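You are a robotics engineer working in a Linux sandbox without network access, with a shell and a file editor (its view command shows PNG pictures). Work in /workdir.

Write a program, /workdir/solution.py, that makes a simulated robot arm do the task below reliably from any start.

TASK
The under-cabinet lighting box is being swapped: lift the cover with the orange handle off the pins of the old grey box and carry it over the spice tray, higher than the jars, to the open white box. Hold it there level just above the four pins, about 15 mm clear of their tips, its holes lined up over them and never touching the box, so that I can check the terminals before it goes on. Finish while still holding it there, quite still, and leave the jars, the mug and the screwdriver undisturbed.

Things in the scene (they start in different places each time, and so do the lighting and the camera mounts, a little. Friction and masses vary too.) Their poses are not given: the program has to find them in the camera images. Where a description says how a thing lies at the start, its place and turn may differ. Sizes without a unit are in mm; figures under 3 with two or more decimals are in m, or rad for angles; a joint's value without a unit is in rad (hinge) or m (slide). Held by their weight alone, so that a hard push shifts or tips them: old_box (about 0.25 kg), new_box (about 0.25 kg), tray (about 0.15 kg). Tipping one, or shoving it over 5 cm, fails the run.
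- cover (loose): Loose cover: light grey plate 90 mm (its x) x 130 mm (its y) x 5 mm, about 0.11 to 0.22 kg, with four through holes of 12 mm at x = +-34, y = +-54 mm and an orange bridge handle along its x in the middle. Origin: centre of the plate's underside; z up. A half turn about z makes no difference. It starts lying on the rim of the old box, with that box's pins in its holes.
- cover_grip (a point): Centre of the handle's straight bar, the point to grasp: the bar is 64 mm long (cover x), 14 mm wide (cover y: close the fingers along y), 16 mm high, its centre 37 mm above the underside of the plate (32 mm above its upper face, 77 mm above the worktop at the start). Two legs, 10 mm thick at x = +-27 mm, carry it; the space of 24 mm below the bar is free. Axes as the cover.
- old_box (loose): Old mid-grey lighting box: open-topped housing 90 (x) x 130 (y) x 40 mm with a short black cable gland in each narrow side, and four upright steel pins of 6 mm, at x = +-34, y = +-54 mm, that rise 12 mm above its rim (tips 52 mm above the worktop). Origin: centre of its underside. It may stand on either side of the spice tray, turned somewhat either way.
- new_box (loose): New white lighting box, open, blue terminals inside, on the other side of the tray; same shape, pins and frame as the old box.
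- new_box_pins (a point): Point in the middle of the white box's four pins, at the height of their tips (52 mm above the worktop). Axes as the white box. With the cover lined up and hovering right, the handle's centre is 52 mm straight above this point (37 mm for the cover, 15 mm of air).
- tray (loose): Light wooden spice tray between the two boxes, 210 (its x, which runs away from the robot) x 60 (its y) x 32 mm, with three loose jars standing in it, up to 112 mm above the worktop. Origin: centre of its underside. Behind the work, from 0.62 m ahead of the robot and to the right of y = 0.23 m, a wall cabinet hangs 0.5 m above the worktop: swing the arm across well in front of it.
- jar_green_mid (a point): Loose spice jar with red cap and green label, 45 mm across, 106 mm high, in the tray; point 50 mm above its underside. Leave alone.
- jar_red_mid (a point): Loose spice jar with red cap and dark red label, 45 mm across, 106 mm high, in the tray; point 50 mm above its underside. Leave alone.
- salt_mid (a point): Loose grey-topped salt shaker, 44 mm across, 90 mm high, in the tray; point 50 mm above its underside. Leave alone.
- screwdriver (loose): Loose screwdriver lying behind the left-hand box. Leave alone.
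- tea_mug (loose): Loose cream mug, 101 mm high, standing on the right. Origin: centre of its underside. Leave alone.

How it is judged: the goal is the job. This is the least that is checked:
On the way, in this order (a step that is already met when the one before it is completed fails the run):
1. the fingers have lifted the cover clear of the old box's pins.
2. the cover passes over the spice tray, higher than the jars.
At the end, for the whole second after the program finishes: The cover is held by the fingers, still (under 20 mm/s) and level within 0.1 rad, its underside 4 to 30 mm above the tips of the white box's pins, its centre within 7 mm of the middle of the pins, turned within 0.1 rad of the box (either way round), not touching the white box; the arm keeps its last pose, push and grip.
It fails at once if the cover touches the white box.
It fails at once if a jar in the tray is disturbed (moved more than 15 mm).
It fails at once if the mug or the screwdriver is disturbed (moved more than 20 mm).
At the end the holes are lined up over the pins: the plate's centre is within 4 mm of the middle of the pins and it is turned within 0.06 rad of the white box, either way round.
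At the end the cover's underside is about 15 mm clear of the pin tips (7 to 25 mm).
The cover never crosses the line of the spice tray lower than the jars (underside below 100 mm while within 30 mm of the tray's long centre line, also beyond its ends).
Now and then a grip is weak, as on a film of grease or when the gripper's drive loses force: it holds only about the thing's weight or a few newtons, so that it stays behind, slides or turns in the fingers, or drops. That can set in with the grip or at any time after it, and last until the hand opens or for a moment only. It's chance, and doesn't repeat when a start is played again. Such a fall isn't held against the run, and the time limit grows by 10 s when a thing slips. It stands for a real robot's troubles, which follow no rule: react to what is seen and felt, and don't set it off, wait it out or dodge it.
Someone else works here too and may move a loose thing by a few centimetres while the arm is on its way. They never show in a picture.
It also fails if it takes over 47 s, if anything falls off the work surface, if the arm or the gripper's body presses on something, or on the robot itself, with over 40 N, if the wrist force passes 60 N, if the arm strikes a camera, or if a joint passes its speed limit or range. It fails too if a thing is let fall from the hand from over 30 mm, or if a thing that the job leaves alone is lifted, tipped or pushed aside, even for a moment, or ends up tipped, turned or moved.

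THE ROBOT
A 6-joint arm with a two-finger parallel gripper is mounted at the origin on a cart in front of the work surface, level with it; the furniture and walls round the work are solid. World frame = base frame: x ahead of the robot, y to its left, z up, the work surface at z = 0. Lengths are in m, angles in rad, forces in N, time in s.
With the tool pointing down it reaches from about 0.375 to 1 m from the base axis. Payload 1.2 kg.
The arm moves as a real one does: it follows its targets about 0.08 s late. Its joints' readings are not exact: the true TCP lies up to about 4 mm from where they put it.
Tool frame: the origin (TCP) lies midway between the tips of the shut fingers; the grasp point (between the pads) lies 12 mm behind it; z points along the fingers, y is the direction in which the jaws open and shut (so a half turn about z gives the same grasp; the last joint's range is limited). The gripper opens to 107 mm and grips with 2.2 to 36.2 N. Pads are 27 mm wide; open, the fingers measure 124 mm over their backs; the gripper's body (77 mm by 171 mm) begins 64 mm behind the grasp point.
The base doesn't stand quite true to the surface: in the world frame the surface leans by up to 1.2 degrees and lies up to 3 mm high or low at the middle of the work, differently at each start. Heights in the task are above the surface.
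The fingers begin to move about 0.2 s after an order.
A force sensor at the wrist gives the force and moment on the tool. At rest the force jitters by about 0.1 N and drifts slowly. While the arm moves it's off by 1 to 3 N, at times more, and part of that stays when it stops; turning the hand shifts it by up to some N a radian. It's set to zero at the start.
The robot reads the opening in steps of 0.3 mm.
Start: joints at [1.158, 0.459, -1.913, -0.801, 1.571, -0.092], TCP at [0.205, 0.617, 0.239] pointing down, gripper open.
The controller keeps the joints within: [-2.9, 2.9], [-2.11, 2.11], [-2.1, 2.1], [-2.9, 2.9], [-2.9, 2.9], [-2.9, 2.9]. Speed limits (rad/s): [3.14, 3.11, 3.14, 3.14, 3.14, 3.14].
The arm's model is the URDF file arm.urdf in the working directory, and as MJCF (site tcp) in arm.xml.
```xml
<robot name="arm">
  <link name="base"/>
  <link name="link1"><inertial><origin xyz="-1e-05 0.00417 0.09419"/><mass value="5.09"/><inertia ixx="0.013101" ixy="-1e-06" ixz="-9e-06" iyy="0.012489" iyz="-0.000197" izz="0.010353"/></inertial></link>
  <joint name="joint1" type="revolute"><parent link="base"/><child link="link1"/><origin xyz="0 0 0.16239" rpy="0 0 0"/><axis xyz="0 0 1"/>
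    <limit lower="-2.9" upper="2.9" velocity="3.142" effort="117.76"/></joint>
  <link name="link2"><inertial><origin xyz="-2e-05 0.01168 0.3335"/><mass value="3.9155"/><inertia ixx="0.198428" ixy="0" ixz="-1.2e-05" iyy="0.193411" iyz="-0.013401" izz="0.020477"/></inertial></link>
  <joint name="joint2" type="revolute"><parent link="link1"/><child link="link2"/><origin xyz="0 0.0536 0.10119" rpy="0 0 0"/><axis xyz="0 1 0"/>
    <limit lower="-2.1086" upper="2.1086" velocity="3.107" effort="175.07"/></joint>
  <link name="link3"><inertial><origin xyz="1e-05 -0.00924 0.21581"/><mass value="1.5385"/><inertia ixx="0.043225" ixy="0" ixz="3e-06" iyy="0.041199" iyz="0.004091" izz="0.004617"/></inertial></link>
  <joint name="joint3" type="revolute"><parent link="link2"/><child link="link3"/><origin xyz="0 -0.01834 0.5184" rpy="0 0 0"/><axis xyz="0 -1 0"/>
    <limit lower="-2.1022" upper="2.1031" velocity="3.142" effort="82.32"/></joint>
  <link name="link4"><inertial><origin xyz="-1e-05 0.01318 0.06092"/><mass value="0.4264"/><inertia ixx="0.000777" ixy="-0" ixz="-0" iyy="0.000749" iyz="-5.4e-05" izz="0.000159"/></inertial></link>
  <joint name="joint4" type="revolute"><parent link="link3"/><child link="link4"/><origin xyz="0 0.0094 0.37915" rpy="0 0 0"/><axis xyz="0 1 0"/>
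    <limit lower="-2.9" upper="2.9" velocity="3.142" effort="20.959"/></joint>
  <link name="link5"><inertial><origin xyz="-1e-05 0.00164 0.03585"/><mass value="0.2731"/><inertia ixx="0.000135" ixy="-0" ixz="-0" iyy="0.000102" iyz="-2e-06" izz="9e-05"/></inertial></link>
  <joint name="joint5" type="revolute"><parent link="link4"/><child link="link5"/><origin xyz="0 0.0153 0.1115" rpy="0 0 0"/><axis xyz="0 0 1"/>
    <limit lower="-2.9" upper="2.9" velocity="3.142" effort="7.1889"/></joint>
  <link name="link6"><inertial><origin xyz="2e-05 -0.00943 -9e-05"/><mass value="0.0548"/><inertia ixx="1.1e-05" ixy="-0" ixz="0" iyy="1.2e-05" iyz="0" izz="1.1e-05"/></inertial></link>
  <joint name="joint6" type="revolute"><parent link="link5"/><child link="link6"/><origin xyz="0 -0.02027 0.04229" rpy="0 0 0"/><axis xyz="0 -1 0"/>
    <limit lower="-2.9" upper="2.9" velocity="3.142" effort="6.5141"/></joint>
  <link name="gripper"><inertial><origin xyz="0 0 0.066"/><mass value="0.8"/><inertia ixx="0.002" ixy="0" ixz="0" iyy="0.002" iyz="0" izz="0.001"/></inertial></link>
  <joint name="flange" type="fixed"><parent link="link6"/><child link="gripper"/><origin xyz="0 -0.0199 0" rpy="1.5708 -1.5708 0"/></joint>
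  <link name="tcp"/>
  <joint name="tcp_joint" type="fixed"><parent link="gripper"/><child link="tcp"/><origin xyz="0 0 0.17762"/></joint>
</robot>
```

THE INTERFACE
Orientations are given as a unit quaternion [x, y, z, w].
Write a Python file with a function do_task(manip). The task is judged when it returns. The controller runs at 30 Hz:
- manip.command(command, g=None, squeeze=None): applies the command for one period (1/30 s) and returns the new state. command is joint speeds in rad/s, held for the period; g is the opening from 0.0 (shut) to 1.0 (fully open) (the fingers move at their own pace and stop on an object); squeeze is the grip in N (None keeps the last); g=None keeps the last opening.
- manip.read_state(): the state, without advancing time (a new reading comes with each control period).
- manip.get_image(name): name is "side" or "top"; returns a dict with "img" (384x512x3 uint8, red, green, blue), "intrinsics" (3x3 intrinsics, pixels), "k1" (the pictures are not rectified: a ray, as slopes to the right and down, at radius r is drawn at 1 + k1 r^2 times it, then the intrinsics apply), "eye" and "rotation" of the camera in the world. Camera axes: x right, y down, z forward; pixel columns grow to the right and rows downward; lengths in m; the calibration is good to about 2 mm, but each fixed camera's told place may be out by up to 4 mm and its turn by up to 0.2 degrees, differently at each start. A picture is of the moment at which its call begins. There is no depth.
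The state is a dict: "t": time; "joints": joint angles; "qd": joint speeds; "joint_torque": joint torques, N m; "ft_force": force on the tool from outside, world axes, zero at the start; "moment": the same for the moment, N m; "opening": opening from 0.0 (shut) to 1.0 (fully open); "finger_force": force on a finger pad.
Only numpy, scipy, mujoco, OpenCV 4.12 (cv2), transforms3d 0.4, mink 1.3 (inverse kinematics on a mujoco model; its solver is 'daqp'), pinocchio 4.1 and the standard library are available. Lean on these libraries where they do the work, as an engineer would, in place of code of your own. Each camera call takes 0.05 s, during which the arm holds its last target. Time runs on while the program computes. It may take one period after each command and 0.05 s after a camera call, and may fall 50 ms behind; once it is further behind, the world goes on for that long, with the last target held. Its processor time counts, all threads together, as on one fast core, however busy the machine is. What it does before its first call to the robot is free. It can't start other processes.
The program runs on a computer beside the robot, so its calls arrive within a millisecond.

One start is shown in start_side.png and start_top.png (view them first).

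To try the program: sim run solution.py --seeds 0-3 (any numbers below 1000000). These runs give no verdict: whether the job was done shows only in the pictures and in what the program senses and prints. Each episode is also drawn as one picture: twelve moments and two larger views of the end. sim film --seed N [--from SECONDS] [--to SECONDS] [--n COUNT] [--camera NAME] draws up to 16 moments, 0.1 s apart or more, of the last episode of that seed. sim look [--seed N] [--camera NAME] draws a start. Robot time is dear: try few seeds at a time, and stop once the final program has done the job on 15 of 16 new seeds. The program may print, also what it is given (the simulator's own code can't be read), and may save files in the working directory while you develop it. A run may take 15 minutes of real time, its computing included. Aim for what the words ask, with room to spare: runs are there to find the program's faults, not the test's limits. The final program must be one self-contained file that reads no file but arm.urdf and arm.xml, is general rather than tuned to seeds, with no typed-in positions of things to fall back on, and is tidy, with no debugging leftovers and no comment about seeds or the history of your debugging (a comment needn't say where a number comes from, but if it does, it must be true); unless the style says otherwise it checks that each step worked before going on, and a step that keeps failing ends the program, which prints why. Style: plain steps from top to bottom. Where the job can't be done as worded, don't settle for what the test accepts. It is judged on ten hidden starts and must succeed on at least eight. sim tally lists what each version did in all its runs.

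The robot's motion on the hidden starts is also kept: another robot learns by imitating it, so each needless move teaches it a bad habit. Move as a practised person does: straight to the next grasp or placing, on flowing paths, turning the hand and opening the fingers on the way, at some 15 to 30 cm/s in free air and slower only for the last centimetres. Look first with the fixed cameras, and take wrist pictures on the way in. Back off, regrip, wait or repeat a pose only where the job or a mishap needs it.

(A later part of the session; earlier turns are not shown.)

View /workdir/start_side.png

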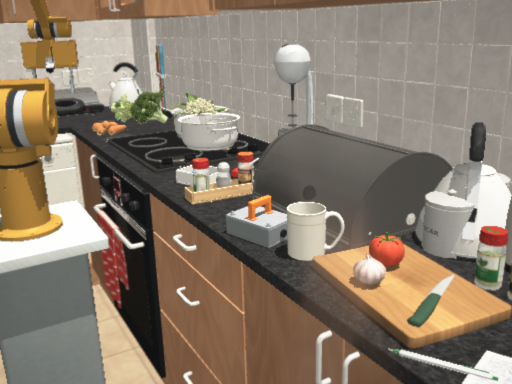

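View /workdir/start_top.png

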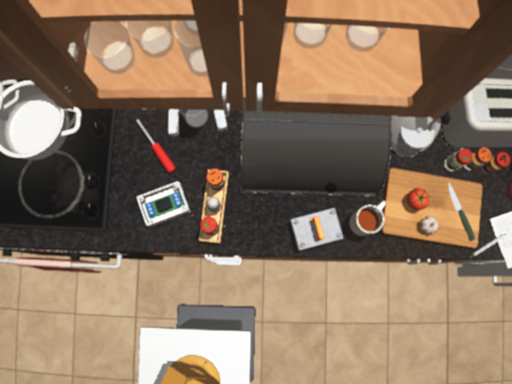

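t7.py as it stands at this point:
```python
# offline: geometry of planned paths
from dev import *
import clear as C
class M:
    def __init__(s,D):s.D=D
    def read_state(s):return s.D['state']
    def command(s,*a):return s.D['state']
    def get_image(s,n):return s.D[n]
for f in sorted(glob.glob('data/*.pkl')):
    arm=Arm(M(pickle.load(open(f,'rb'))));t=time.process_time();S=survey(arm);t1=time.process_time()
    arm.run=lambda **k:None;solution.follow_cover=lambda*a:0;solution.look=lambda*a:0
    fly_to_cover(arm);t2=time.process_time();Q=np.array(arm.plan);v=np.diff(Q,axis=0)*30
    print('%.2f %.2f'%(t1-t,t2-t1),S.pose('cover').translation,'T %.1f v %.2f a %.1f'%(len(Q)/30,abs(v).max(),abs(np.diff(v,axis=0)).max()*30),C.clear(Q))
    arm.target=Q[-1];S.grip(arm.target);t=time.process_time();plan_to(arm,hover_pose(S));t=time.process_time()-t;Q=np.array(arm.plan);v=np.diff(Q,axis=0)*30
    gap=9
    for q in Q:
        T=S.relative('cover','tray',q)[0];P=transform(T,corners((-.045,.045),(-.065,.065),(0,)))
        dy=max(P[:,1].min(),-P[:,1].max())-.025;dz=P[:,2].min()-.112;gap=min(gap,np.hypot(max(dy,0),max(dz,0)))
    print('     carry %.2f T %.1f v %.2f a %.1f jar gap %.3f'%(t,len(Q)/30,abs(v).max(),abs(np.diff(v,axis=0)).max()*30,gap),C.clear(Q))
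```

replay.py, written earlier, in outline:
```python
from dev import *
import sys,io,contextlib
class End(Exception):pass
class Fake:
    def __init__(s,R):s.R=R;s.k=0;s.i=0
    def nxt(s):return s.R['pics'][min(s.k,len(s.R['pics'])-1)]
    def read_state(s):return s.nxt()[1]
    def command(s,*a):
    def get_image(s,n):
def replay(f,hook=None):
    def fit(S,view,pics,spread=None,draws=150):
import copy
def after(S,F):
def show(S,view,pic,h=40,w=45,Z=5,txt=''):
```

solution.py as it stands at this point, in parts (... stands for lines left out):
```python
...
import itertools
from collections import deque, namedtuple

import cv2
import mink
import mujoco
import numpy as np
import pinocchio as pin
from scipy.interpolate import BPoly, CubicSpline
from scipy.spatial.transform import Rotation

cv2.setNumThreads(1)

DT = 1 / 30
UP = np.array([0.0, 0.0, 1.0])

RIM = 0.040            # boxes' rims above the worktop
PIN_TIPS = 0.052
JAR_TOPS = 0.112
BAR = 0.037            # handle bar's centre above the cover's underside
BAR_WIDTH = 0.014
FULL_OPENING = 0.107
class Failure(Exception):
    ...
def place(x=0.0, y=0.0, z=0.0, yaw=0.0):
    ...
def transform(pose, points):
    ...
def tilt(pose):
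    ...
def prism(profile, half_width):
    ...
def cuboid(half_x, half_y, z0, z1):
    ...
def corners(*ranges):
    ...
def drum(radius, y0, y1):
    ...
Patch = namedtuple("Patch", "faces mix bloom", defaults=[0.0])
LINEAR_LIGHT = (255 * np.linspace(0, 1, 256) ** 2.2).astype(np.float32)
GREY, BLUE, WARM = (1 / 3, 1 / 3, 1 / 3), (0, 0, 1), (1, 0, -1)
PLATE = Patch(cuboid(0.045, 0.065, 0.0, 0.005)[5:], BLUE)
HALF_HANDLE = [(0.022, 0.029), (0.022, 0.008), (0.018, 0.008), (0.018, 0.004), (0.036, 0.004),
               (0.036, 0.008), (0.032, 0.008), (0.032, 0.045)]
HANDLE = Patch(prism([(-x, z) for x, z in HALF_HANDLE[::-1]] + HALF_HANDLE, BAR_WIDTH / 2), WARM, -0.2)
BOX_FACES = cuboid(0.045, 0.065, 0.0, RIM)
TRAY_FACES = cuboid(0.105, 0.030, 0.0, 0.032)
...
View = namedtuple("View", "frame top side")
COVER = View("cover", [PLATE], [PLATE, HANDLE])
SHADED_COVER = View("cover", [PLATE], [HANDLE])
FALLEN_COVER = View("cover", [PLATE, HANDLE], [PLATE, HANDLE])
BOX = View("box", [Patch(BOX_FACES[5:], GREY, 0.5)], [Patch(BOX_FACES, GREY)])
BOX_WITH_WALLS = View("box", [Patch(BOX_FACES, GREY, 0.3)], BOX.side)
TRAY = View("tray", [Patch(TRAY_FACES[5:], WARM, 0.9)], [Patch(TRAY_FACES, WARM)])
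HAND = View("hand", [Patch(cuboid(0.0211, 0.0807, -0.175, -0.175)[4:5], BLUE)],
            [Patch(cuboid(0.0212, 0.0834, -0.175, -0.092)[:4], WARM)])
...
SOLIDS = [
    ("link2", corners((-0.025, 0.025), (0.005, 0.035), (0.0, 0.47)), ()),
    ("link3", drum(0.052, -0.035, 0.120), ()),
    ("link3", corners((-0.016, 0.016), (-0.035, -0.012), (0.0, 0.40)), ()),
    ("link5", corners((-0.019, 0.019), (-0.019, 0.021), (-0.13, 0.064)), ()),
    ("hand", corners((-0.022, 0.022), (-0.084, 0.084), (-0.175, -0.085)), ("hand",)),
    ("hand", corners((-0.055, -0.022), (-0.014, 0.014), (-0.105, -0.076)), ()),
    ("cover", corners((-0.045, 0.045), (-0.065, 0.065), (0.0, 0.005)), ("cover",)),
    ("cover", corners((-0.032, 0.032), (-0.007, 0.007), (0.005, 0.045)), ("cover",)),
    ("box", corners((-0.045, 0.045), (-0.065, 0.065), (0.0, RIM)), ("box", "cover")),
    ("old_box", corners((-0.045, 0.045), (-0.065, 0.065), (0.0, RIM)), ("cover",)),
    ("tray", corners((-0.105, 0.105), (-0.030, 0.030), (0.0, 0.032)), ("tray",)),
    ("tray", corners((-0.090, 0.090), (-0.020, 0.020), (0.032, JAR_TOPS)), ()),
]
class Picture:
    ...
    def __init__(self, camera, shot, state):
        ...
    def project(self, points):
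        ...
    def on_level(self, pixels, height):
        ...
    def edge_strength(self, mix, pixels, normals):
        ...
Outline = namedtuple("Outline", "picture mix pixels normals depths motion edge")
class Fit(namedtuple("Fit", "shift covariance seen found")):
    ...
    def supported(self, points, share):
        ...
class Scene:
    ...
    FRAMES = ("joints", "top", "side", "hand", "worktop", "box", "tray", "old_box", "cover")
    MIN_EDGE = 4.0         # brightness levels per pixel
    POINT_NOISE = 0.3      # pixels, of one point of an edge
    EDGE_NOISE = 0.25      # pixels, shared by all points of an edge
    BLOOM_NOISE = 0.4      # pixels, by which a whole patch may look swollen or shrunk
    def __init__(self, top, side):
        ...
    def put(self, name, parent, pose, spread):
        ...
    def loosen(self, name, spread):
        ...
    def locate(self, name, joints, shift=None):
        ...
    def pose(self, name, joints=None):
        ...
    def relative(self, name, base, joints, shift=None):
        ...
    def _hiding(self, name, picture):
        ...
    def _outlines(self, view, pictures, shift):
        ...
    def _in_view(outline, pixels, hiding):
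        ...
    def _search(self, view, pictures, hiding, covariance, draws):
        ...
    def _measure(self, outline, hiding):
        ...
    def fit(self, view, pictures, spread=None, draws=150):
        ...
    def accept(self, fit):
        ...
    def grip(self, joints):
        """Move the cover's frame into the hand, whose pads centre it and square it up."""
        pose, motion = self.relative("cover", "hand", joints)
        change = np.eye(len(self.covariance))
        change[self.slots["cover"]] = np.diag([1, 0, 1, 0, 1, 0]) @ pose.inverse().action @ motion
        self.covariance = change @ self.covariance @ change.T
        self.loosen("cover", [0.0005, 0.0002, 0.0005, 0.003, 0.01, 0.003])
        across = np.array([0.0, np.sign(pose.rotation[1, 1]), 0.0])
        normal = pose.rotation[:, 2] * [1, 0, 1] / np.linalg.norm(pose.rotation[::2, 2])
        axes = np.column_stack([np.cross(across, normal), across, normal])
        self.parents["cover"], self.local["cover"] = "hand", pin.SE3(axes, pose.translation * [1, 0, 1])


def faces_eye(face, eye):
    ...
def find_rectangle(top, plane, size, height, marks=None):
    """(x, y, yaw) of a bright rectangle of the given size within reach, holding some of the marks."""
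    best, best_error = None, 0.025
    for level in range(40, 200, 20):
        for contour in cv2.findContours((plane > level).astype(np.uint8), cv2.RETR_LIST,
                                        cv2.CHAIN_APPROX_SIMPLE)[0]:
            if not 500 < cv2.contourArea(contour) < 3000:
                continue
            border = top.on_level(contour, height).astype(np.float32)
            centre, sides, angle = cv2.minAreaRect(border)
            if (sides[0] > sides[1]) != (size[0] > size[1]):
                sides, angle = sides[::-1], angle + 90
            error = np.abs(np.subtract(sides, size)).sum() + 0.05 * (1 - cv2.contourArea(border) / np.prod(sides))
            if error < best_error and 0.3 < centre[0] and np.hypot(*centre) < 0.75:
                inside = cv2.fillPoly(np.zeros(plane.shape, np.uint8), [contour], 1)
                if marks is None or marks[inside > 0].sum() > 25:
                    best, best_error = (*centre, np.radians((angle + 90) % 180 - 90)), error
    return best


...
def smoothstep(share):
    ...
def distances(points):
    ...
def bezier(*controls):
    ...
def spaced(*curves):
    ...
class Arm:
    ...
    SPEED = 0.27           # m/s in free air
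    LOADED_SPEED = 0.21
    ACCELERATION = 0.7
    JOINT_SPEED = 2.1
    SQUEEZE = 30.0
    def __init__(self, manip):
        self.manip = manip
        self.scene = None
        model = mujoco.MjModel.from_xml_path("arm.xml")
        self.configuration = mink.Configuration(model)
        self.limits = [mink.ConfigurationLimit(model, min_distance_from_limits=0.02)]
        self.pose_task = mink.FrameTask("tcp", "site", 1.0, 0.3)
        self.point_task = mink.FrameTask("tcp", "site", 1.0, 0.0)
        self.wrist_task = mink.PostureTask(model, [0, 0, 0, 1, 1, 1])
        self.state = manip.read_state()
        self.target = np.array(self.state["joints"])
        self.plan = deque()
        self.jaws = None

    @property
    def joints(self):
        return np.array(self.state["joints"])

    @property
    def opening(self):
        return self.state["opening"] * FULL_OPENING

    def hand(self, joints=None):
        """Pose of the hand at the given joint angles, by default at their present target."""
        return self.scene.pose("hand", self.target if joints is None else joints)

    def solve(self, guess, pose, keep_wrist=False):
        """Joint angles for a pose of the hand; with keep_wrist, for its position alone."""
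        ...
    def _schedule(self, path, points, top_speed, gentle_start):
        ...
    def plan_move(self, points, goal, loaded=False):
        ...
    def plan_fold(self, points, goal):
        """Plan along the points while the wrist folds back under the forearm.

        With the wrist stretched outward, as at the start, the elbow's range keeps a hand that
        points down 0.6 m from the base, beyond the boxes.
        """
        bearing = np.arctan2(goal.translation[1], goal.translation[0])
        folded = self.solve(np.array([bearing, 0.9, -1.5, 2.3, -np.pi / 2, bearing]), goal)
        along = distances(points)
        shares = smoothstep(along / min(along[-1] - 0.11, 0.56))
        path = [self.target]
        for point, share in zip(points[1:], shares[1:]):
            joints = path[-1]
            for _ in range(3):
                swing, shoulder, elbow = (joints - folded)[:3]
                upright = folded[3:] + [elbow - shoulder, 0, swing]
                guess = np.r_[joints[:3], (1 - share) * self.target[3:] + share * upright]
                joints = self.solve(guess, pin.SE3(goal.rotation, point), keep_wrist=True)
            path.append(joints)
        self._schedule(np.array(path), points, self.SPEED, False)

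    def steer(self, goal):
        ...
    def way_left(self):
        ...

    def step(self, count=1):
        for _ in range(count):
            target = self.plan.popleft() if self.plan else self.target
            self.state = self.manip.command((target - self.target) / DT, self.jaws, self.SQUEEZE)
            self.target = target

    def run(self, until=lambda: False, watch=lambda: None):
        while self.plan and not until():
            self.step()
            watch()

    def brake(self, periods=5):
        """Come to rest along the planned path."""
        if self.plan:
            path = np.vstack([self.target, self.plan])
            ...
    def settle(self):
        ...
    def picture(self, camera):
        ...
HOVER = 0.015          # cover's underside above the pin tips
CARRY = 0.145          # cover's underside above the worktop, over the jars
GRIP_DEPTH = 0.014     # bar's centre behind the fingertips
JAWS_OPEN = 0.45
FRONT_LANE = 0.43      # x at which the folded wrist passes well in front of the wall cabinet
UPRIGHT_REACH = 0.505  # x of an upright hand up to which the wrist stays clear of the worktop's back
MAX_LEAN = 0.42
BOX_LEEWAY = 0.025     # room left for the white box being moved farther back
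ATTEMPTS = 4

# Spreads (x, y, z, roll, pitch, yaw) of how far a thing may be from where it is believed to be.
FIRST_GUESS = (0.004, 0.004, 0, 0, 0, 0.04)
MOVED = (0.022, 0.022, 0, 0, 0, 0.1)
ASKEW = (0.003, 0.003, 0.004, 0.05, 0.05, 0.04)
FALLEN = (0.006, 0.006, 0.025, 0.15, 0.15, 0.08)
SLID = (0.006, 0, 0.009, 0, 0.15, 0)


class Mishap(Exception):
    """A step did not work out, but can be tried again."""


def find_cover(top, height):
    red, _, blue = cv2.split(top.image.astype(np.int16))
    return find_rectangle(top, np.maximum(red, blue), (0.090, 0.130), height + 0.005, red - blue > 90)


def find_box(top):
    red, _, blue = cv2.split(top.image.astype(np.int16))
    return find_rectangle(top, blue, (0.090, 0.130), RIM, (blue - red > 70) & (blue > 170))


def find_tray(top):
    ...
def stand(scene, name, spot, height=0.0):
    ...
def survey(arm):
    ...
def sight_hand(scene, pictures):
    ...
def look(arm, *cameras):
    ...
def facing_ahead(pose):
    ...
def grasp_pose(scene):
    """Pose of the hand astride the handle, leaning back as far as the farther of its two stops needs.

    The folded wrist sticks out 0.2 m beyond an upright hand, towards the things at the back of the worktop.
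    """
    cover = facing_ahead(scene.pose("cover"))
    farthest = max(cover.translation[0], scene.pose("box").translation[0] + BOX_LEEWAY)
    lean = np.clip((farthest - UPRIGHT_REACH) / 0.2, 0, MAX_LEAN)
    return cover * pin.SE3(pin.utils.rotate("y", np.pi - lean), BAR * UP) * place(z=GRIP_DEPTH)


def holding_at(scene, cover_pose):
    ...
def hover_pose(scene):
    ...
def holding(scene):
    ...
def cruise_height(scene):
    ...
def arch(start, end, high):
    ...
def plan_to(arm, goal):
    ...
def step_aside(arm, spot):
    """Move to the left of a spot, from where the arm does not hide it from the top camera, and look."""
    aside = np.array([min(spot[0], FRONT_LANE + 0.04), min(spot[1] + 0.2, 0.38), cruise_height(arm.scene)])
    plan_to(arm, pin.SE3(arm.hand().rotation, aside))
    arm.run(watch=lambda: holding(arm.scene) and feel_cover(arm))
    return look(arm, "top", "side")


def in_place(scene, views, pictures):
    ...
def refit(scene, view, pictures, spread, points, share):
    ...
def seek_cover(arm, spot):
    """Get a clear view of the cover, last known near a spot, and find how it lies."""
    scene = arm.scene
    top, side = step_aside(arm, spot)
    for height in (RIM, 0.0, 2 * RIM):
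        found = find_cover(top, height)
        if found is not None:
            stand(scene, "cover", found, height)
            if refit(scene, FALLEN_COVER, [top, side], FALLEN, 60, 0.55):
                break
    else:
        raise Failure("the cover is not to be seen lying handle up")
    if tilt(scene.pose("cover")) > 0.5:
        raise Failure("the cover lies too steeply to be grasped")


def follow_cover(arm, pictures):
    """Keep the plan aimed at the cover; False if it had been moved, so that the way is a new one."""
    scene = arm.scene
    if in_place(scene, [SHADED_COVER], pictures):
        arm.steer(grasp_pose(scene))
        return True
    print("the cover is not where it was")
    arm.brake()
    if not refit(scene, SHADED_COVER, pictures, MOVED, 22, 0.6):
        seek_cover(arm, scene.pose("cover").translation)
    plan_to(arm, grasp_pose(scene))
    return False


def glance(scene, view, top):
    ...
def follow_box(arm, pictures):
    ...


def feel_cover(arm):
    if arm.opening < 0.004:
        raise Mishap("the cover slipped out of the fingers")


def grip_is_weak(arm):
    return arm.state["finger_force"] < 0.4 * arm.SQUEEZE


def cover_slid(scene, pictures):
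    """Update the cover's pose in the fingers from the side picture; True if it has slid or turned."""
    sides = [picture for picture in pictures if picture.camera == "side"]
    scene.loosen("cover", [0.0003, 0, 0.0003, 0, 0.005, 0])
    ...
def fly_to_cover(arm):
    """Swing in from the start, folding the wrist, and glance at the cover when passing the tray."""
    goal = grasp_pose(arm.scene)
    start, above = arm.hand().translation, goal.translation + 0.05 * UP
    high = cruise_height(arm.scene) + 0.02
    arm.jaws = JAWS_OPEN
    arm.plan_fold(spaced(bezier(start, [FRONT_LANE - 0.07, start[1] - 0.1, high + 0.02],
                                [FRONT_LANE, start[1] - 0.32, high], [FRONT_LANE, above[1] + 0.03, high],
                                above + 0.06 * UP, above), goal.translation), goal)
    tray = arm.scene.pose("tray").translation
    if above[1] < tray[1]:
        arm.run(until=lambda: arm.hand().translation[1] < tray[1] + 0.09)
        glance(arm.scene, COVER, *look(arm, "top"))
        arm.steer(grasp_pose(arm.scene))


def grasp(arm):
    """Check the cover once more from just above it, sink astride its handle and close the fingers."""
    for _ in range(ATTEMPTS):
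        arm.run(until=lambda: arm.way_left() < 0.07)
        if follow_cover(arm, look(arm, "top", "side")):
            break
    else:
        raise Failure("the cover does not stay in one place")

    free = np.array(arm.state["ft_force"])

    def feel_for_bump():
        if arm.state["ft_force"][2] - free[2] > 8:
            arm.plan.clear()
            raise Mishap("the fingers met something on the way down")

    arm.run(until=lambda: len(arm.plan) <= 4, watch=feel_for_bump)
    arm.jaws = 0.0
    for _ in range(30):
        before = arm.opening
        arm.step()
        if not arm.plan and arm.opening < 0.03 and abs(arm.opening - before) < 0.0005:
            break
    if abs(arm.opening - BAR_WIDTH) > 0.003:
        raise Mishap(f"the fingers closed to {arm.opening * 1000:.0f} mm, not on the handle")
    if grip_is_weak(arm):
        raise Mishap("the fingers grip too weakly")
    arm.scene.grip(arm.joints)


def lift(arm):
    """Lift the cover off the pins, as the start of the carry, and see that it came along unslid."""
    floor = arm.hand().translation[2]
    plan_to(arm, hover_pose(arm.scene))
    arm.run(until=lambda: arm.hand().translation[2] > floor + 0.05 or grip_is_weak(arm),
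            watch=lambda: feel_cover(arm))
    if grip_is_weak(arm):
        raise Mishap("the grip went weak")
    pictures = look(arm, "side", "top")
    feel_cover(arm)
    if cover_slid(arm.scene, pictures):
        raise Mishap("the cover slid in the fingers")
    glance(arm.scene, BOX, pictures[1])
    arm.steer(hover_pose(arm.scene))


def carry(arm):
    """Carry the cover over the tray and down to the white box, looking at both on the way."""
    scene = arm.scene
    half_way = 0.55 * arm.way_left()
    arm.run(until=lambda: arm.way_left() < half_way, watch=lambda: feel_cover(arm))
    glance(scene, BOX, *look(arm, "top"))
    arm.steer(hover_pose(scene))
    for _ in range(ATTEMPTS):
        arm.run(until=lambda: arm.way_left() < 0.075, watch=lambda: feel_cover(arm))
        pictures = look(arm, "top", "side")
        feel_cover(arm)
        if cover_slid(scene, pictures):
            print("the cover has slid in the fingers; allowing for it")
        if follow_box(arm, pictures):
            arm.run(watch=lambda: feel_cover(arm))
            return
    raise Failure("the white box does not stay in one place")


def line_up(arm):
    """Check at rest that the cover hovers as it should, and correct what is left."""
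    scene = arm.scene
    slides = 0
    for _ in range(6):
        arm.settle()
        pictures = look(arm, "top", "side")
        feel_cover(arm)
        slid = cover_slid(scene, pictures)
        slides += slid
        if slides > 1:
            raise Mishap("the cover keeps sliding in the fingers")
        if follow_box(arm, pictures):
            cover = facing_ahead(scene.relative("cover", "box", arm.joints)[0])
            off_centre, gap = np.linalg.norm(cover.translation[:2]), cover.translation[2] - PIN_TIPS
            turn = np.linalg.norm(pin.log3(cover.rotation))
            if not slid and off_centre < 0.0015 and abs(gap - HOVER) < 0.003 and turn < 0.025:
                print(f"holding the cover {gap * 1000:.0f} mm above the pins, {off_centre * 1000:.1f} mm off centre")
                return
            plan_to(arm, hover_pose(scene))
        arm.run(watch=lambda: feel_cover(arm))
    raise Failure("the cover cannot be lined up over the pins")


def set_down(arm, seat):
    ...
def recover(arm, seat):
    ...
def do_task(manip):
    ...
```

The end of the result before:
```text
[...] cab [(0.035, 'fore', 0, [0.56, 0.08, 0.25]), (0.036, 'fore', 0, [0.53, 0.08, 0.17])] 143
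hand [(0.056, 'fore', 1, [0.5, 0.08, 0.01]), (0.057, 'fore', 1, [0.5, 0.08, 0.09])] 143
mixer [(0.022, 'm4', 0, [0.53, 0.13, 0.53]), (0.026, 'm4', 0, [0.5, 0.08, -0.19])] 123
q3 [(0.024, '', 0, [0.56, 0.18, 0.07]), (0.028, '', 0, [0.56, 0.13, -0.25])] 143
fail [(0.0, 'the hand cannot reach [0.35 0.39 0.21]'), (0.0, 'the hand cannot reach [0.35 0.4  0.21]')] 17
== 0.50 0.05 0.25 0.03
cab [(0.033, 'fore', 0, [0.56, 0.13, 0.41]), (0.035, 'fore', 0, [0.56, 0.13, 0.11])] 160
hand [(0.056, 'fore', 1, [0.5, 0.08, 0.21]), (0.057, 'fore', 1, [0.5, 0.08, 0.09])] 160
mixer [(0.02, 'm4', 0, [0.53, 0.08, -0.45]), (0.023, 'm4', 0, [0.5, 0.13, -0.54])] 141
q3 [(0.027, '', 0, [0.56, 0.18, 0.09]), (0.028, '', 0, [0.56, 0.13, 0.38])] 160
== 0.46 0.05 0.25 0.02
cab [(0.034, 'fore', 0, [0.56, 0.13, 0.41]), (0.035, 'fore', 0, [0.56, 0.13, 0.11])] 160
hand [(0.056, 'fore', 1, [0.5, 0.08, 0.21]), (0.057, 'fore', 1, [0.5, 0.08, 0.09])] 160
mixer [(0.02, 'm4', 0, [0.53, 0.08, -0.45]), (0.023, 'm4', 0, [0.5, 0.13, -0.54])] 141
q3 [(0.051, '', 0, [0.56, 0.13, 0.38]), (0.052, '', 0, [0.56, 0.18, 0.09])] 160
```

```bash
cd /workdir; for o in "0.46 0.03 0.22 0.04" "0.46 0.02 0.22 0.05"; do set -- $o; sed "s/0.11, 0.56))/0.11, $1))/; s/FRONT_LANE - 0.07, start\[1\] - 0.1,/FRONT_LANE - $2, start[1] - 0.07,/; s/\[FRONT_LANE, start\[1\] - 0.32, high\]/[FRONT_LANE + $4, start[1] - $3, high]/" base.py > solution.py; echo == $o; python t13.py | grep -E '^(cab|q3|fail|pot|mixer|hand|q4)'; done; python t7.py | grep -v carry | cut -c1-150
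```

```text
== 0.46 0.03 0.22 0.04
cab [(0.032, 'm4', 1, [0.56, 0.18, 0.51]), (0.033, 'fore', 0, [0.56, 0.13, 0.41])] 160
hand [(0.056, 'fore', 1, [0.5, 0.08, 0.21]), (0.056, 'fore', 1, [0.5, 0.08, 0.3])] 160
mixer [(0.02, 'm4', 0, [0.53, 0.08, -0.45]), (0.023, 'm4', 0, [0.5, 0.13, -0.54])] 141
q3 [(0.093, '', 0, [0.56, 0.13, 0.38]), (0.095, '', 0, [0.56, 0.18, 0.09])] 160
q4 [(0.265, '', 0, [0.43, 0.18, 0.06]), (0.268, '', 0, [0.43, 0.18, -0.33])] 160
== 0.46 0.02 0.22 0.05
cab [(0.031, 'm4', 1, [0.56, 0.13, 0.39]), (0.031, 'm4', 1, [0.56, 0.13, 0.46])] 160
hand [(0.056, 'fore', 1, [0.5, 0.08, 0.21]), (0.056, 'fore', 1, [0.5, 0.08, 0.3])] 160
mixer [(0.02, 'm4', 0, [0.53, 0.08, -0.45]), (0.023, 'm4', 0, [0.5, 0.13, -0.54])] 141
q3 [(0.11, '', 0, [0.56, 0.13, 0.38]), (0.113, '', 0, [0.56, 0.18, 0.09])] 160
q4 [(0.265, '', 0, [0.43, 0.18, 0.06]), (0.268, '', 0, [0.43, 0.18, -0.33])] 160
0.08 0.05 [0.49 0.08 0.04] T 3.8 v 2.10 a 7.6 {'cab': (0.051, 'fore'), 'mixer': (0.043, 'm4'), 'bin': (0.084, 'body'), 'jars': (0.014, 'body')}
Traceback (most recent call last):
  File "/workdir/t7.py", line 12, in <module>
    fly_to_cover(arm);t2=time.process_time();Q=np.array(arm.plan);v=np.diff(Q,axis=0)*30
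    ~~~~~~~~~~~~^^^^^
  File "/workdir/solution.py", line 810, in fly_to_cover
    glance(arm.scene, COVER, *look(arm, "top"))
    ~~~~~~^^^^^^^^^^^^^^^^^^^^^^^^^^^^^^^^^^^^^
TypeError: Value after * must be an iterable, not int
```

```bash
cd /workdir; sed "s/0.11, 0.56))/0.11, 0.46))/; s/FRONT_LANE - 0.07, start\[1\] - 0.1,/FRONT_LANE - 0.03, start[1] - 0.07,/; s/\[FRONT_LANE, start\[1\] - 0.32, high\]/[FRONT_LANE + 0.04, start[1] - 0.22, high]/" base.py > solution.py
cat > inject.py <<'E'

# ---- development faults, chosen by the start's id
_PLAN = PLAN_HERE
def _id(): return str(int(_M[0].pics[0][2]['eye'][0] * 1e6))
_done = set()
def _once(tag):
    for item in _PLAN.get(_id(), []):
        if item[0] == tag and tag not in _done:
            _done.add(tag); print('INJECT', item); return item
_g0, _l0, _c0, _gl0 = grasp, lift, carry, glance
def grasp(arm):
    it = _once('cover_belief')
    if it:
        S = arm.scene; S.local['cover'] = place(*it[1:3]) * S.local['cover']; arm.steer(grasp_pose(S))
    _g0(arm)
_n = [0]
def glance(scene, view, top):
    _gl0(scene, view, top)
    if view is BOX:
        _n[0] += 1
        it = _n[0] == 2 and _once('box_belief')
        if it: scene.local['box'] = place(*it[1:3]) * scene.local['box']
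def lift(arm):
    it = _once('dropat')
    if it:    # let go after it[1] of lift and shut the empty fingers
        z = arm.hand().translation[2]; plan_to(arm, hover_pose(arm.scene))
        arm.run(until=lambda: arm.hand().translation[2] >= z + it[1]); plan = arm.plan; arm.plan = deque()
        arm.jaws = 0.2; arm.step(14); arm.plan = plan
        arm.run(until=lambda: arm.hand().translation[2] >= z + it[1] + 0.03); arm.jaws = 0.0
        arm.run(watch=lambda: feel_cover(arm))
    _l0(arm)
def carry(arm):
    it = _once('leave')
    if it:    # leave the cover somewhere else, and carry on with empty fingers
        S = arm.scene; arm.brake()
        plan_to(arm, holding_at(S, S.pose('old_box') * place(*it[1:5]))); arm.run()
        arm.jaws = 0.5; arm.step(18)
        g = arm.hand(); g.translation = np.r_[g.translation[:2], 0.16]; plan_to(arm, g); arm.run(); arm.jaws = 0.0
        arm.step(20); feel_cover(arm)
    _c0(arm)
E
mk(){ cat solution.py wrap.py > devrun.py; sed "s/PLAN_HERE/$1/" inject.py >> devrun.py; }; declare -f mk > mk.sh
mk "{'296239':[], '297110':[], '284490':[('box_belief',-.015,0),('cover_belief',.015,.02)], '321577':[('dropat',0.015),('box_belief',-.015,0)], '306561':[('cover_belief',-.02,.015),('leave',0,.13,.004,.3)]}"
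for s in 16 11 6 7; do sim run devrun.py --seeds $s | grep -v ' run$' & done; wait
```

```text
seed 7: stopped at 8.52 s: the force at the wrist passed 60 N (8.52 s, 0.05 s of it while the program computed)
  peaks (forces smoothed over 0.04 s; joint_speed as a share of its limit): {'wrist_N': 60.14, 'joint_speed': 0.68}
  printed:
    INJECT ('cover_belief', -0.02, 0.015)
    the cover is not where it was
    INJECT ('leave', 0, 0.13, 0.004, 0.3)
    id 306561 fly_to_cover@0.2 grasp@0.2 lift@5.0 end 8.5 maxgap 0.13 ffmin 29.2
seed 7 drawn, picture: /workdir/pics/film_35_7.png
seed 16: ran (14.07 s, 0.06 s of it while the program computed)
  peaks (forces smoothed over 0.04 s; joint_speed as a share of its limit): {'wrist_N': 3.11, 'joint_speed': 0.67}; upsets: ['new_box was moved 20 mm at 6.7 s']
  printed:
    the white box is not where it was
    holding the cover 15 mm above the pins, 0.5 mm off centre
    id 296239 fly_to_cover@0.2 grasp@0.2 lift@4.4 carry@5.3 step_aside@7.9 line_up@12.5 end 12.7 maxgap 0.14 ffmin 30.0
seed 16 drawn, picture: /workdir/pics/film_36_16.png
seed 11: ran (15.38 s, 0.08 s of it while the program computed)
  peaks (forces smoothed over 0.04 s; joint_speed as a share of its limit): {'wrist_N': 2.32, 'joint_speed': 0.67}
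  printed:
    INJECT ('cover_belief', 0.015, 0.02)
    the cover is not where it was
    INJECT ('box_belief', -0.015, 0)
    the white box is not where it was
    holding the cover 15 mm above the pins, 0.4 mm off centre
    id 284490 fly_to_cover@0.2 grasp@3.4 lift@6.2 carry@7.2 step_aside@9.2 line_up@13.8 end 14.0 maxgap 0.17 ffmin 30.0
seed 11 drawn, picture: /workdir/pics/film_38_11.png
seed 6: ran (22.0 s, 0.13 s of it while the program computed)
  peaks (forces smoothed over 0.04 s; joint_speed as a share of its limit): {'wrist_N': 3.09, 'joint_speed': 0.67}
  printed:
    INJECT ('dropat', 0.015)
    the cover slipped out of the fingers; trying again
    INJECT ('box_belief', -0.015, 0)
    the white box is not where it was
    holding the cover 15 mm above the pins, 0.3 mm off centre
    id 321577 fly_to_cover@0.2 grasp@3.4 recover@7.5 step_aside@8.1 grasp@10.0 lift@12.5 carry@13.5 step_aside@15.8 line_up@20.4 end 20.6 maxgap 0.16 ffmin 30.0
seed 6 drawn, picture: /workdir/pics/film_37_6.png
```

```bash
cd /workdir; source mk.sh; mk "{'306561':[('leave',0,.165,.005,.3)], '324496':[('leave',0,-.07,.054,.0)], '280534':[('leave',0.0,.072,.054,.15)]}"
for s in 7 10 14; do sim run devrun.py --seeds $s | grep -v ' run$' & done; wait
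```

```text
seed 14: ran (20.3 s, 0.18 s of it while the program computed)
  peaks (forces smoothed over 0.04 s; joint_speed as a share of its limit): {'wrist_N': 2.72, 'joint_speed': 0.67}
  printed:
    INJECT ('leave', 0.0, 0.072, 0.054, 0.15)
    the cover slipped out of the fingers; trying again
    holding the cover 15 mm above the pins, 0.4 mm off centre
    id 280534 fly_to_cover@0.2 grasp@0.2 lift@4.2 recover@9.7 step_aside@10.2 grasp@11.9 lift@14.1 carry@15.1 line_up@18.7 end 18.9 maxgap 0.21 ffmin 29.9
seed 14 drawn, picture: /workdir/pics/film_39_14.png
seed 10: ran (22.8 s, 0.2 s of it while the program computed)
  peaks (forces smoothed over 0.04 s; joint_speed as a share of its limit): {'wrist_N': 19.26, 'joint_speed': 0.67}
  printed:
    INJECT ('leave', 0, -0.07, 0.054, 0.0)
    the cover slipped out of the fingers; trying again
    the fingers met something on the way down; trying again
    holding the cover 15 mm above the pins, 0.1 mm off centre
    id 324496 fly_to_cover@0.2 grasp@3.4 lift@5.6 recover@11.1 step_aside@11.6 grasp@13.6 recover@15.7 grasp@16.4 lift@17.1 carry@18.1 line_up@21.2 end 21.4 maxgap 0.21 ffmin 30.0
seed 10 drawn, picture: /workdir/pics/film_41_10.png
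seed 7: ran (23.92 s, 0.07 s of it while the program computed)
  peaks (forces smoothed over 0.04 s; joint_speed as a share of its limit): {'wrist_N': 23.54, 'joint_speed': 0.67}
  printed:
    the grip went weak; trying again
    INJECT ('leave', 0, 0.165, 0.005, 0.3)
    the cover slipped out of the fingers; trying again
    holding the cover 15 mm above the pins, 0.4 mm off centre
    id 306561 fly_to_cover@0.2 grasp@0.2 lift@4.5 recover@4.7 set_down@4.8 grasp@5.9 lift@6.6 recover@13.1 step_aside@13.6 grasp@15.4 lift@17.7 carry@18.7 line_up@22.4 end 22.6 maxgap 0.15 ffmin 30.0
seed 7 drawn, picture: /workdir/pics/film_40_7.png
```

```bash
cd /workdir; sim film --seed 10 --from 9.5 --to 18.5 --n 12 --camera side; sim film --seed 14 --from 8 --to 15.5 --n 8 --camera side; python - <<'E'
import pickle,glob,numpy as np
for id in('324496','306561','280534','290592'):
    R=pickle.load(open(sorted(glob.glob('rec/e%s*'%id))[-1],'rb'));print(id,' | '.join(f for f in R['fits'] if 'cover' in f))
    F=np.array([s[2]['ft_force'] for s in R['steps']]);T=np.array([s[2]['t'] for s in R['steps']]);print(' force>6 at',T[F[:,2]>6].round(1))
    print(' weak',[(round(s[2]['t'],2),round(s[2]['finger_force'],1),round(s[2]['opening'],3)) for s in R['steps'] if .1<s[2]['finger_force']<25][:30])
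E
```

```text
picture: /workdir/pics/part_0_10.png
picture: /workdir/pics/part_1_14.png
324496 2:coverT 74/74 | 2:coverS 87/106 | 3:coverT 74/74 | 5:coverTS 40/48 | 5:coverTS* 39/48 | 7:coverS 31/33 | 7:coverS* 31/33 | 9:coverTS* 100/221 | 9:coverTS* 192/252 | 11:coverTS 52/75 | 11:coverTS* 49/75 | 13:coverTS* 39/49 | 15:coverTS 39/50 | 15:coverTS* 39/50 | 17:coverS 29/40 | 17:coverS* 28/40 | 20:coverS 27/27 | 20:coverS* 27/27 | 22:coverS 23/23 | 22:coverS* 23/23
 force>6 at [15.6 15.7 15.7 15.8 15.8 15.8 15.8 15.9 15.9 16.  16.  16.  16.  16.1
 16.1 16.2 16.2 16.3 16.3 16.4 16.5 16.5 16.5 16.6 16.6 16.7]
 weak [(5.53, 1.8, 0.14), (8.82, 0.2, 0.195), (8.86, 0.3, 0.251), (8.89, 0.2, 0.312), (8.93, 0.2, 0.375), (8.96, 0.3, 0.433), (8.99, 0.2, 0.468), (9.03, 0.2, 0.483), (9.06, 0.2, 0.491), (9.09, 0.2, 0.497), (9.12, 0.3, 0.499), (9.16, 0.2, 0.499), (9.19, 0.2, 0.499), (9.22, 0.2, 0.499), (9.26, 0.2, 0.499), (9.29, 0.2, 0.499), (9.32, 0.2, 0.499), (9.36, 0.2, 0.499), (9.39, 0.2, 0.499), (9.43, 0.2, 0.499), (17.08, 1.0, 0.14), (18.03, 17.1, 0.129), (18.07, 13.7, 0.129)]
306561 2:coverT 74/74 | 2:coverS 11/11 | 4:coverTS 45/51 | 6:coverTS* 33/38 | 8:coverTS 33/38 | 8:coverTS* 33/38 | 10:coverS 28/28 | 10:coverS* 28/28 | 12:coverTS* 110/126 | 14:coverTS 52/60 | 14:coverTS* 53/60 | 16:coverS 20/21 | 16:coverS* 20/21 | 19:coverS 25/33 | 19:coverS* 24/33 | 21:coverS 30/34 | 21:coverS* 30/34
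 force>6 at [10.1 10.2 10.2 10.2 10.3 10.3 10.3 10.4 10.4 10.4 10.5 10.5]
 weak [(4.4, 1.1, 0.14), (4.63, 12.7, 0.129), (4.67, 7.4, 0.132), (4.7, 6.6, 0.132), (4.73, 6.4, 0.132), (4.77, 6.3, 0.132), (4.8, 6.3, 0.132), (4.83, 6.3, 0.132), (4.87, 6.3, 0.132), (4.9, 6.3, 0.132), (4.93, 6.3, 0.132), (4.97, 6.3, 0.132), (5.0, 6.3, 0.132), (5.03, 6.3, 0.132), (5.07, 6.3, 0.132), (5.1, 6.3, 0.132), (5.13, 6.3, 0.132), (5.17, 6.3, 0.132), (5.2, 6.3, 0.132), (5.23, 6.3, 0.132), (5.27, 6.3, 0.132), (5.3, 6.3, 0.132), (5.33, 6.3, 0.132), (5.37, 6.3, 0.132), (8.17, 16.1, 0.129), (8.2, 13.8, 0.129), (8.23, 13.3, 0.129), (10.53, 2.2, 0.153), (10.57, 0.3, 0.198), (17.63, 1.5, 0.14)]
280534 2:coverT 72/74 | 2:coverS 34/43 | 4:coverTS 62/68 | 6:coverS 18/23 | 6:coverS* 22/27 | 8:coverTS* 97/195 | 8:coverTS* 149/199 | 10:coverTS 72/80 | 12:coverS 20/21 | 12:coverS* 20/21 | 15:coverS 33/37 | 15:coverS* 32/37 | 17:coverS 34/42 | 17:coverS* 33/42
 force>6 at []
 weak [(4.12, 1.6, 0.14), (7.42, 0.4, 0.195), (7.46, 0.3, 0.251), (7.49, 0.3, 0.312), (7.53, 0.3, 0.375), (7.56, 0.4, 0.433), (7.62, 0.4, 0.483), (7.66, 0.3, 0.491), (7.69, 0.2, 0.497), (7.72, 0.2, 0.499), (7.76, 0.2, 0.499), (7.79, 0.2, 0.499), (7.83, 0.1, 0.499), (7.86, 0.1, 0.499), (7.89, 0.2, 0.499), (7.92, 0.2, 0.499)]
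290592 2:coverT 72/72 | 2:coverS 34/39 | 4:coverTS 57/60 | 6:coverTS* 54/62 | 8:coverTS 53/62 | 8:coverTS* 53/61 | 10:coverS 22/22 | 10:coverS* 22/22 | 13:coverS 34/47 | 13:coverS* 35/47 | 15:coverS 36/44 | 15:coverS* 35/44
 force>6 at []
 weak [(3.98, 2.3, 0.14), (4.21, 14.0, 0.129), (4.24, 9.9, 0.129), (4.28, 9.1, 0.129), (4.31, 9.0, 0.129), (4.34, 8.9, 0.132), (4.38, 8.9, 0.132), (4.41, 8.9, 0.129), (4.44, 8.9, 0.129), (4.47, 8.9, 0.129), (4.51, 8.9, 0.129), (4.54, 8.9, 0.129), (4.58, 8.9, 0.129), (4.61, 8.9, 0.129), (4.64, 8.9, 0.129), (4.67, 8.9, 0.129), (4.71, 8.9, 0.129), (4.74, 8.9, 0.132), (4.78, 8.9, 0.132), (4.81, 8.9, 0.132), (4.84, 8.9, 0.132), (4.88, 8.9, 0.132), (4.91, 8.9, 0.132)]
```

View /workdir/pics/part_0_10.png

View /workdir/pics/part_1_14.png

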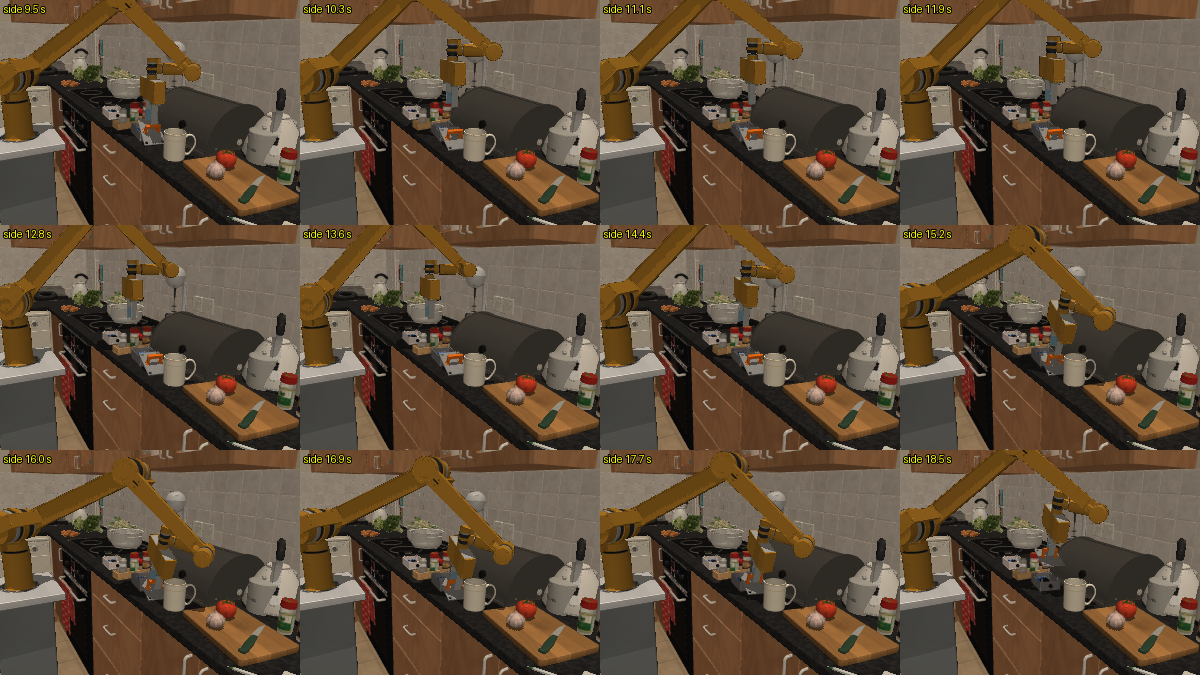

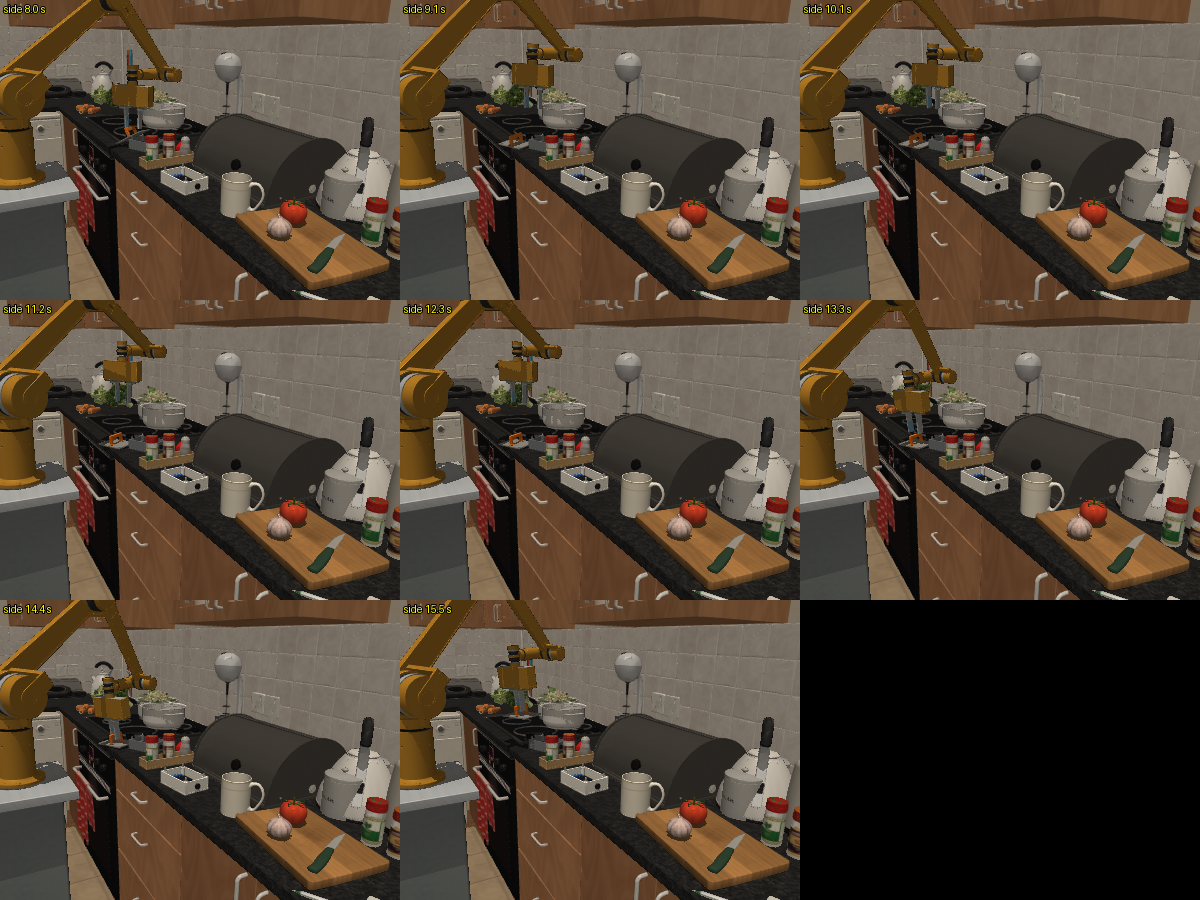

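```bash
cd /workdir; python - <<'E'
s=open('solution.py').read()
def rep(a,b):
    global s
    assert s.count(a)==1,a
    s=s.replace(a,b)
rep('from scipy.spatial.transform import Rotation\n','')
rep('''        self.parents["cover"], self.local["cover"] = "hand", pin.SE3(axes, pose.translation * [1, 0, 1])''',
'''        bar = pose.act(BAR * UP) * [1, 0, 1]
        self.parents["cover"], self.local["cover"] = "hand", pin.SE3(axes, bar - BAR * normal)''')
rep('''    return cover * pin.SE3(pin.utils.rotate("y", np.pi - lean), BAR * UP) * place(z=GRIP_DEPTH)''',
'''    righting = pin.exp3(0.5 * np.cross(cover.rotation[:, 2], UP))    # a fallen cover's tilt is met half way
    axes = righting @ cover.rotation @ pin.utils.rotate("y", np.pi - lean)
    return pin.SE3(axes, cover.act(BAR * UP)) * place(z=GRIP_DEPTH)''')
rep('''            if not 500 < cv2.contourArea(contour) < 3000:''','''            if not 0.4 * area < cv2.contourArea(contour) < 2 * area:''')
rep('''    best, best_error = None, 0.025
''','''    area = np.prod(size) * (top.intrinsics[0, 0] / (top.told_pose.translation[2] - height)) ** 2
    best, best_error = None, 0.025
''')
rep('''def find_box(top):''','''def find_handle(top, height):
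    red, _, blue = cv2.split(top.image.astype(np.int16))
    return find_rectangle(top, red - blue, (0.070, 0.020), height + BAR)


def find_box(top):''')
a=s.index('    for height in (RIM, 0.0, 2 * RIM)');b=s.index('def follow_cover')
s=s[:a]+'''    candidates = []
    for height, find in itertools.product((0.0, 0.025, 0.05, 0.09), (find_cover, find_handle)):
        found = find(top, height)
        if found is not None:
            stand(scene, "cover", found, height)
            fit = scene.fit(FALLEN_COVER, [top, side], FALLEN, draws=2500)
            if fit.supported(55, 0.5):
                candidates.append((found, height, fit))
    if not candidates:
        raise Failure("the cover is not to be seen lying handle up")
    found, height, fit = max(candidates, key=lambda candidate: candidate[2].found)
    stand(scene, "cover", found, height)
    scene.accept(fit)
    if tilt(scene.pose("cover")) > 0.7:
        raise Failure("the cover lies too steeply to be grasped")


'''+s[b:]
rep('FALLEN = (0.006, 0.006, 0.025, 0.15, 0.15, 0.08)','FALLEN = (0.006, 0.006, 0.012, 0.2, 0.2, 0.08)')
rep('''            arm.plan.clear()
''','''            plan_to(arm, place(z=0.015) * arm.hand())
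            arm.run()
''')
# lasting weak grip
rep('''def grip_is_weak(arm):
    return arm.state["finger_force"] < 0.4 * arm.SQUEEZE
''','''def feel_grip(arm):
    """While the way back is still short, a grip that has gone weak is reason to take hold anew."""
    feel_cover(arm)
    if arm.grip_is_weak:
        raise Mishap("the grip went weak")
''')
rep('''        self.jaws = None
''','''        self.jaws = None
        self.pad_forces = deque([0.0], maxlen=4)
''')
rep('''    def hand(self, joints''','''    @property
    def grip_is_weak(self):
        return max(self.pad_forces) < 0.5 * self.SQUEEZE

    def hand(self, joints''')
rep('''            self.target = target
''','''            self.target = target
            self.pad_forces.append(self.state["finger_force"])
''')
rep('''    if grip_is_weak(arm):
        raise Mishap("the fingers grip''','''    if arm.grip_is_weak:
        raise Mishap("the fingers grip''')
rep('''floor + 0.05 or grip_is_weak(arm),
            watch=lambda: feel_cover(arm))
    if grip_is_weak(arm):
        raise Mishap("the grip went weak")
    pictures = look(arm, "side", "top")
    feel_cover(arm)
''','''floor + 0.05, watch=feel_grip)
    pictures = look(arm, "side", "top")
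    feel_grip(arm)
''')
rep('< half_way, watch=lambda: feel_cover(arm))','< half_way, watch=feel_grip)')
s=s.replace('watch=lambda: feel_cover(arm)','watch=feel_cover')
rep('watch=lambda: holding(arm.scene) and feel_cover(arm)','watch=feel_cover if holding(arm.scene) else None')
rep('''watch=lambda: None):
        while self.plan and not until():
            self.step()
            watch()''','''watch=None):
        """Play the plan, to its end or until a condition holds, calling watch(arm) each period."""
        while self.plan and not until():
            self.step()
            if watch:
                watch(self)''')
rep('def feel_for_bump():','def feel_for_bump(arm):')
rep('''    for _ in range(6):
        arm.settle()''','''    for check in range(6):
        arm.settle()''')
rep('''            if not slid and off_centre''','''            steady = not slid and (check > 0 or not arm.grip_is_weak)
            if steady and off_centre''')
open('solution.py','w').write(s)
E
sed -i 's/watch=lambda: feel_cover(arm)/watch=feel_cover/' inject.py
cat > t14.py <<'E'
from replay import *
for f in sorted(glob.glob('rec/e*')):
    R=pickle.load(open(f,'rb'));top=Picture('top',R['pics'][0][2],R['pics'][0][1])
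    c,h=find_cover(top,RIM),find_handle(top,RIM);print(f[4:11],None if h is None else (np.subtract(h,c)*1e3).round(),find_box(top) is not None,find_tray(top) is not None,end=';')
    ev=[e for e in R['ev']]
    for i,e in enumerate(ev):
        if e[0]=='step_aside' and ev[i-1][0]=='recover':
            k=e[1];P=[Picture(n,im,s) for n,s,im in R['pics'][k:k+2]]
            arm=Arm(Fake(R));S=survey(arm);solution.step_aside=lambda*a:P;t=time.process_time()
            seek_cover(arm,None);print('\n   seek',S.pose('cover').translation*1e3,pin.rpy.matrixToRpy(S.pose('cover').rotation),'%.2fs'%(time.process_time()-t))
R=pickle.load(open(sorted(glob.glob('rec/e308846*'))[-1],'rb'))
print()
T=np.array([s[2]['t'] for s in R['steps']]);P=np.array([S.pose('hand',s[2]['joints']).translation for s in R['steps']])
v=np.linalg.norm(np.diff(P,axis=0),axis=1)/np.diff(T);print((v[::2]*100).round().astype(int).tolist())
E
python t14.py
```

```text
e263944 [ -4.  -1. 110.] True True;e280407 [ -3.  -4. -18.] True True;e280534 [ -1.  -4. -10.] True True;e280534 [ -1.  -4. -10.] True True;
   seek [405.54 281.97  -0.9 ] [-0.07 -0.1   0.42] 0.65s
e281322 None True True;e284490 [-3.  2. -7.] True True;e284490 [-3.  2. -7.] True True;e290042 [-3. -4. 20.] True True;e290592 [-4. -5. -4.] True True;e293572 [-3. -4. 33.] True True;e296239 [-4. -4. -6.] True True;e296239 [-4. -4. -6.] True True;e297110 [-3.  2.  5.] True True;e301582 [-2.  2.  1.] True True;e306561 [-4. -4. -2.] True True;e306561 [-4. -4. -2.] True True;e306561 [-4. -4. -2.] True True;
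   seek [566.79 246.14   9.  ] [ 0.07 -0.02  0.03] 1.32s
e308050 [ -2.   0. -16.] True True;e308846 [-2.  2. 25.] True True;e321577 [-3.  2. 17.] True True;e321577 [-3.  2. 17.] True True;
   seek [ 448.44 -316.14   42.09] [0.   0.02 0.19] 1.73s
e324496 [ -3.   1. -11.] True True;e324496 [ -3.   1. -11.] True True;
   seek [ 461.47 -320.77   22.56] [ 0.39  0.01 -0.17] 1.32s
e332757 [-2. -4.  8.] True True;e335283 [-1.  1. -7.] True True;
[0, 0, 0, 3, 7, 12, 17, 22, 26, 27, 27, 27, 27, 27, 27, 27, 27, 26, 26, 25, 25, 25, 25, 25, 25, 24, 24, 23, 24, 25, 27, 28, 28, 28, 28, 28, 28, 27, 26, 26, 12, 23, 27, 27, 27, 27, 27, 27, 27, 27, 27, 27, 27, 27, 27, 27, 27, 27, 25, 22, 9, 10, 8, 11, 11, 10, 8, 6, 5, 4, 3, 2, 0, 0, 0, 0, 0, 0, 0, 1, 4, 6, 7, 8, 9, 10, 11, 13, 13, 11, 10, 17, 22, 23, 22, 21, 21, 21, 21, 21, 21, 21, 21, 21, 21, 9, 17, 21, 22, 21, 21, 21, 21, 21, 21, 21, 21, 9, 13, 10, 14, 13, 11, 9, 7, 6, 5, 5, 3, 1, 0, 0]
```

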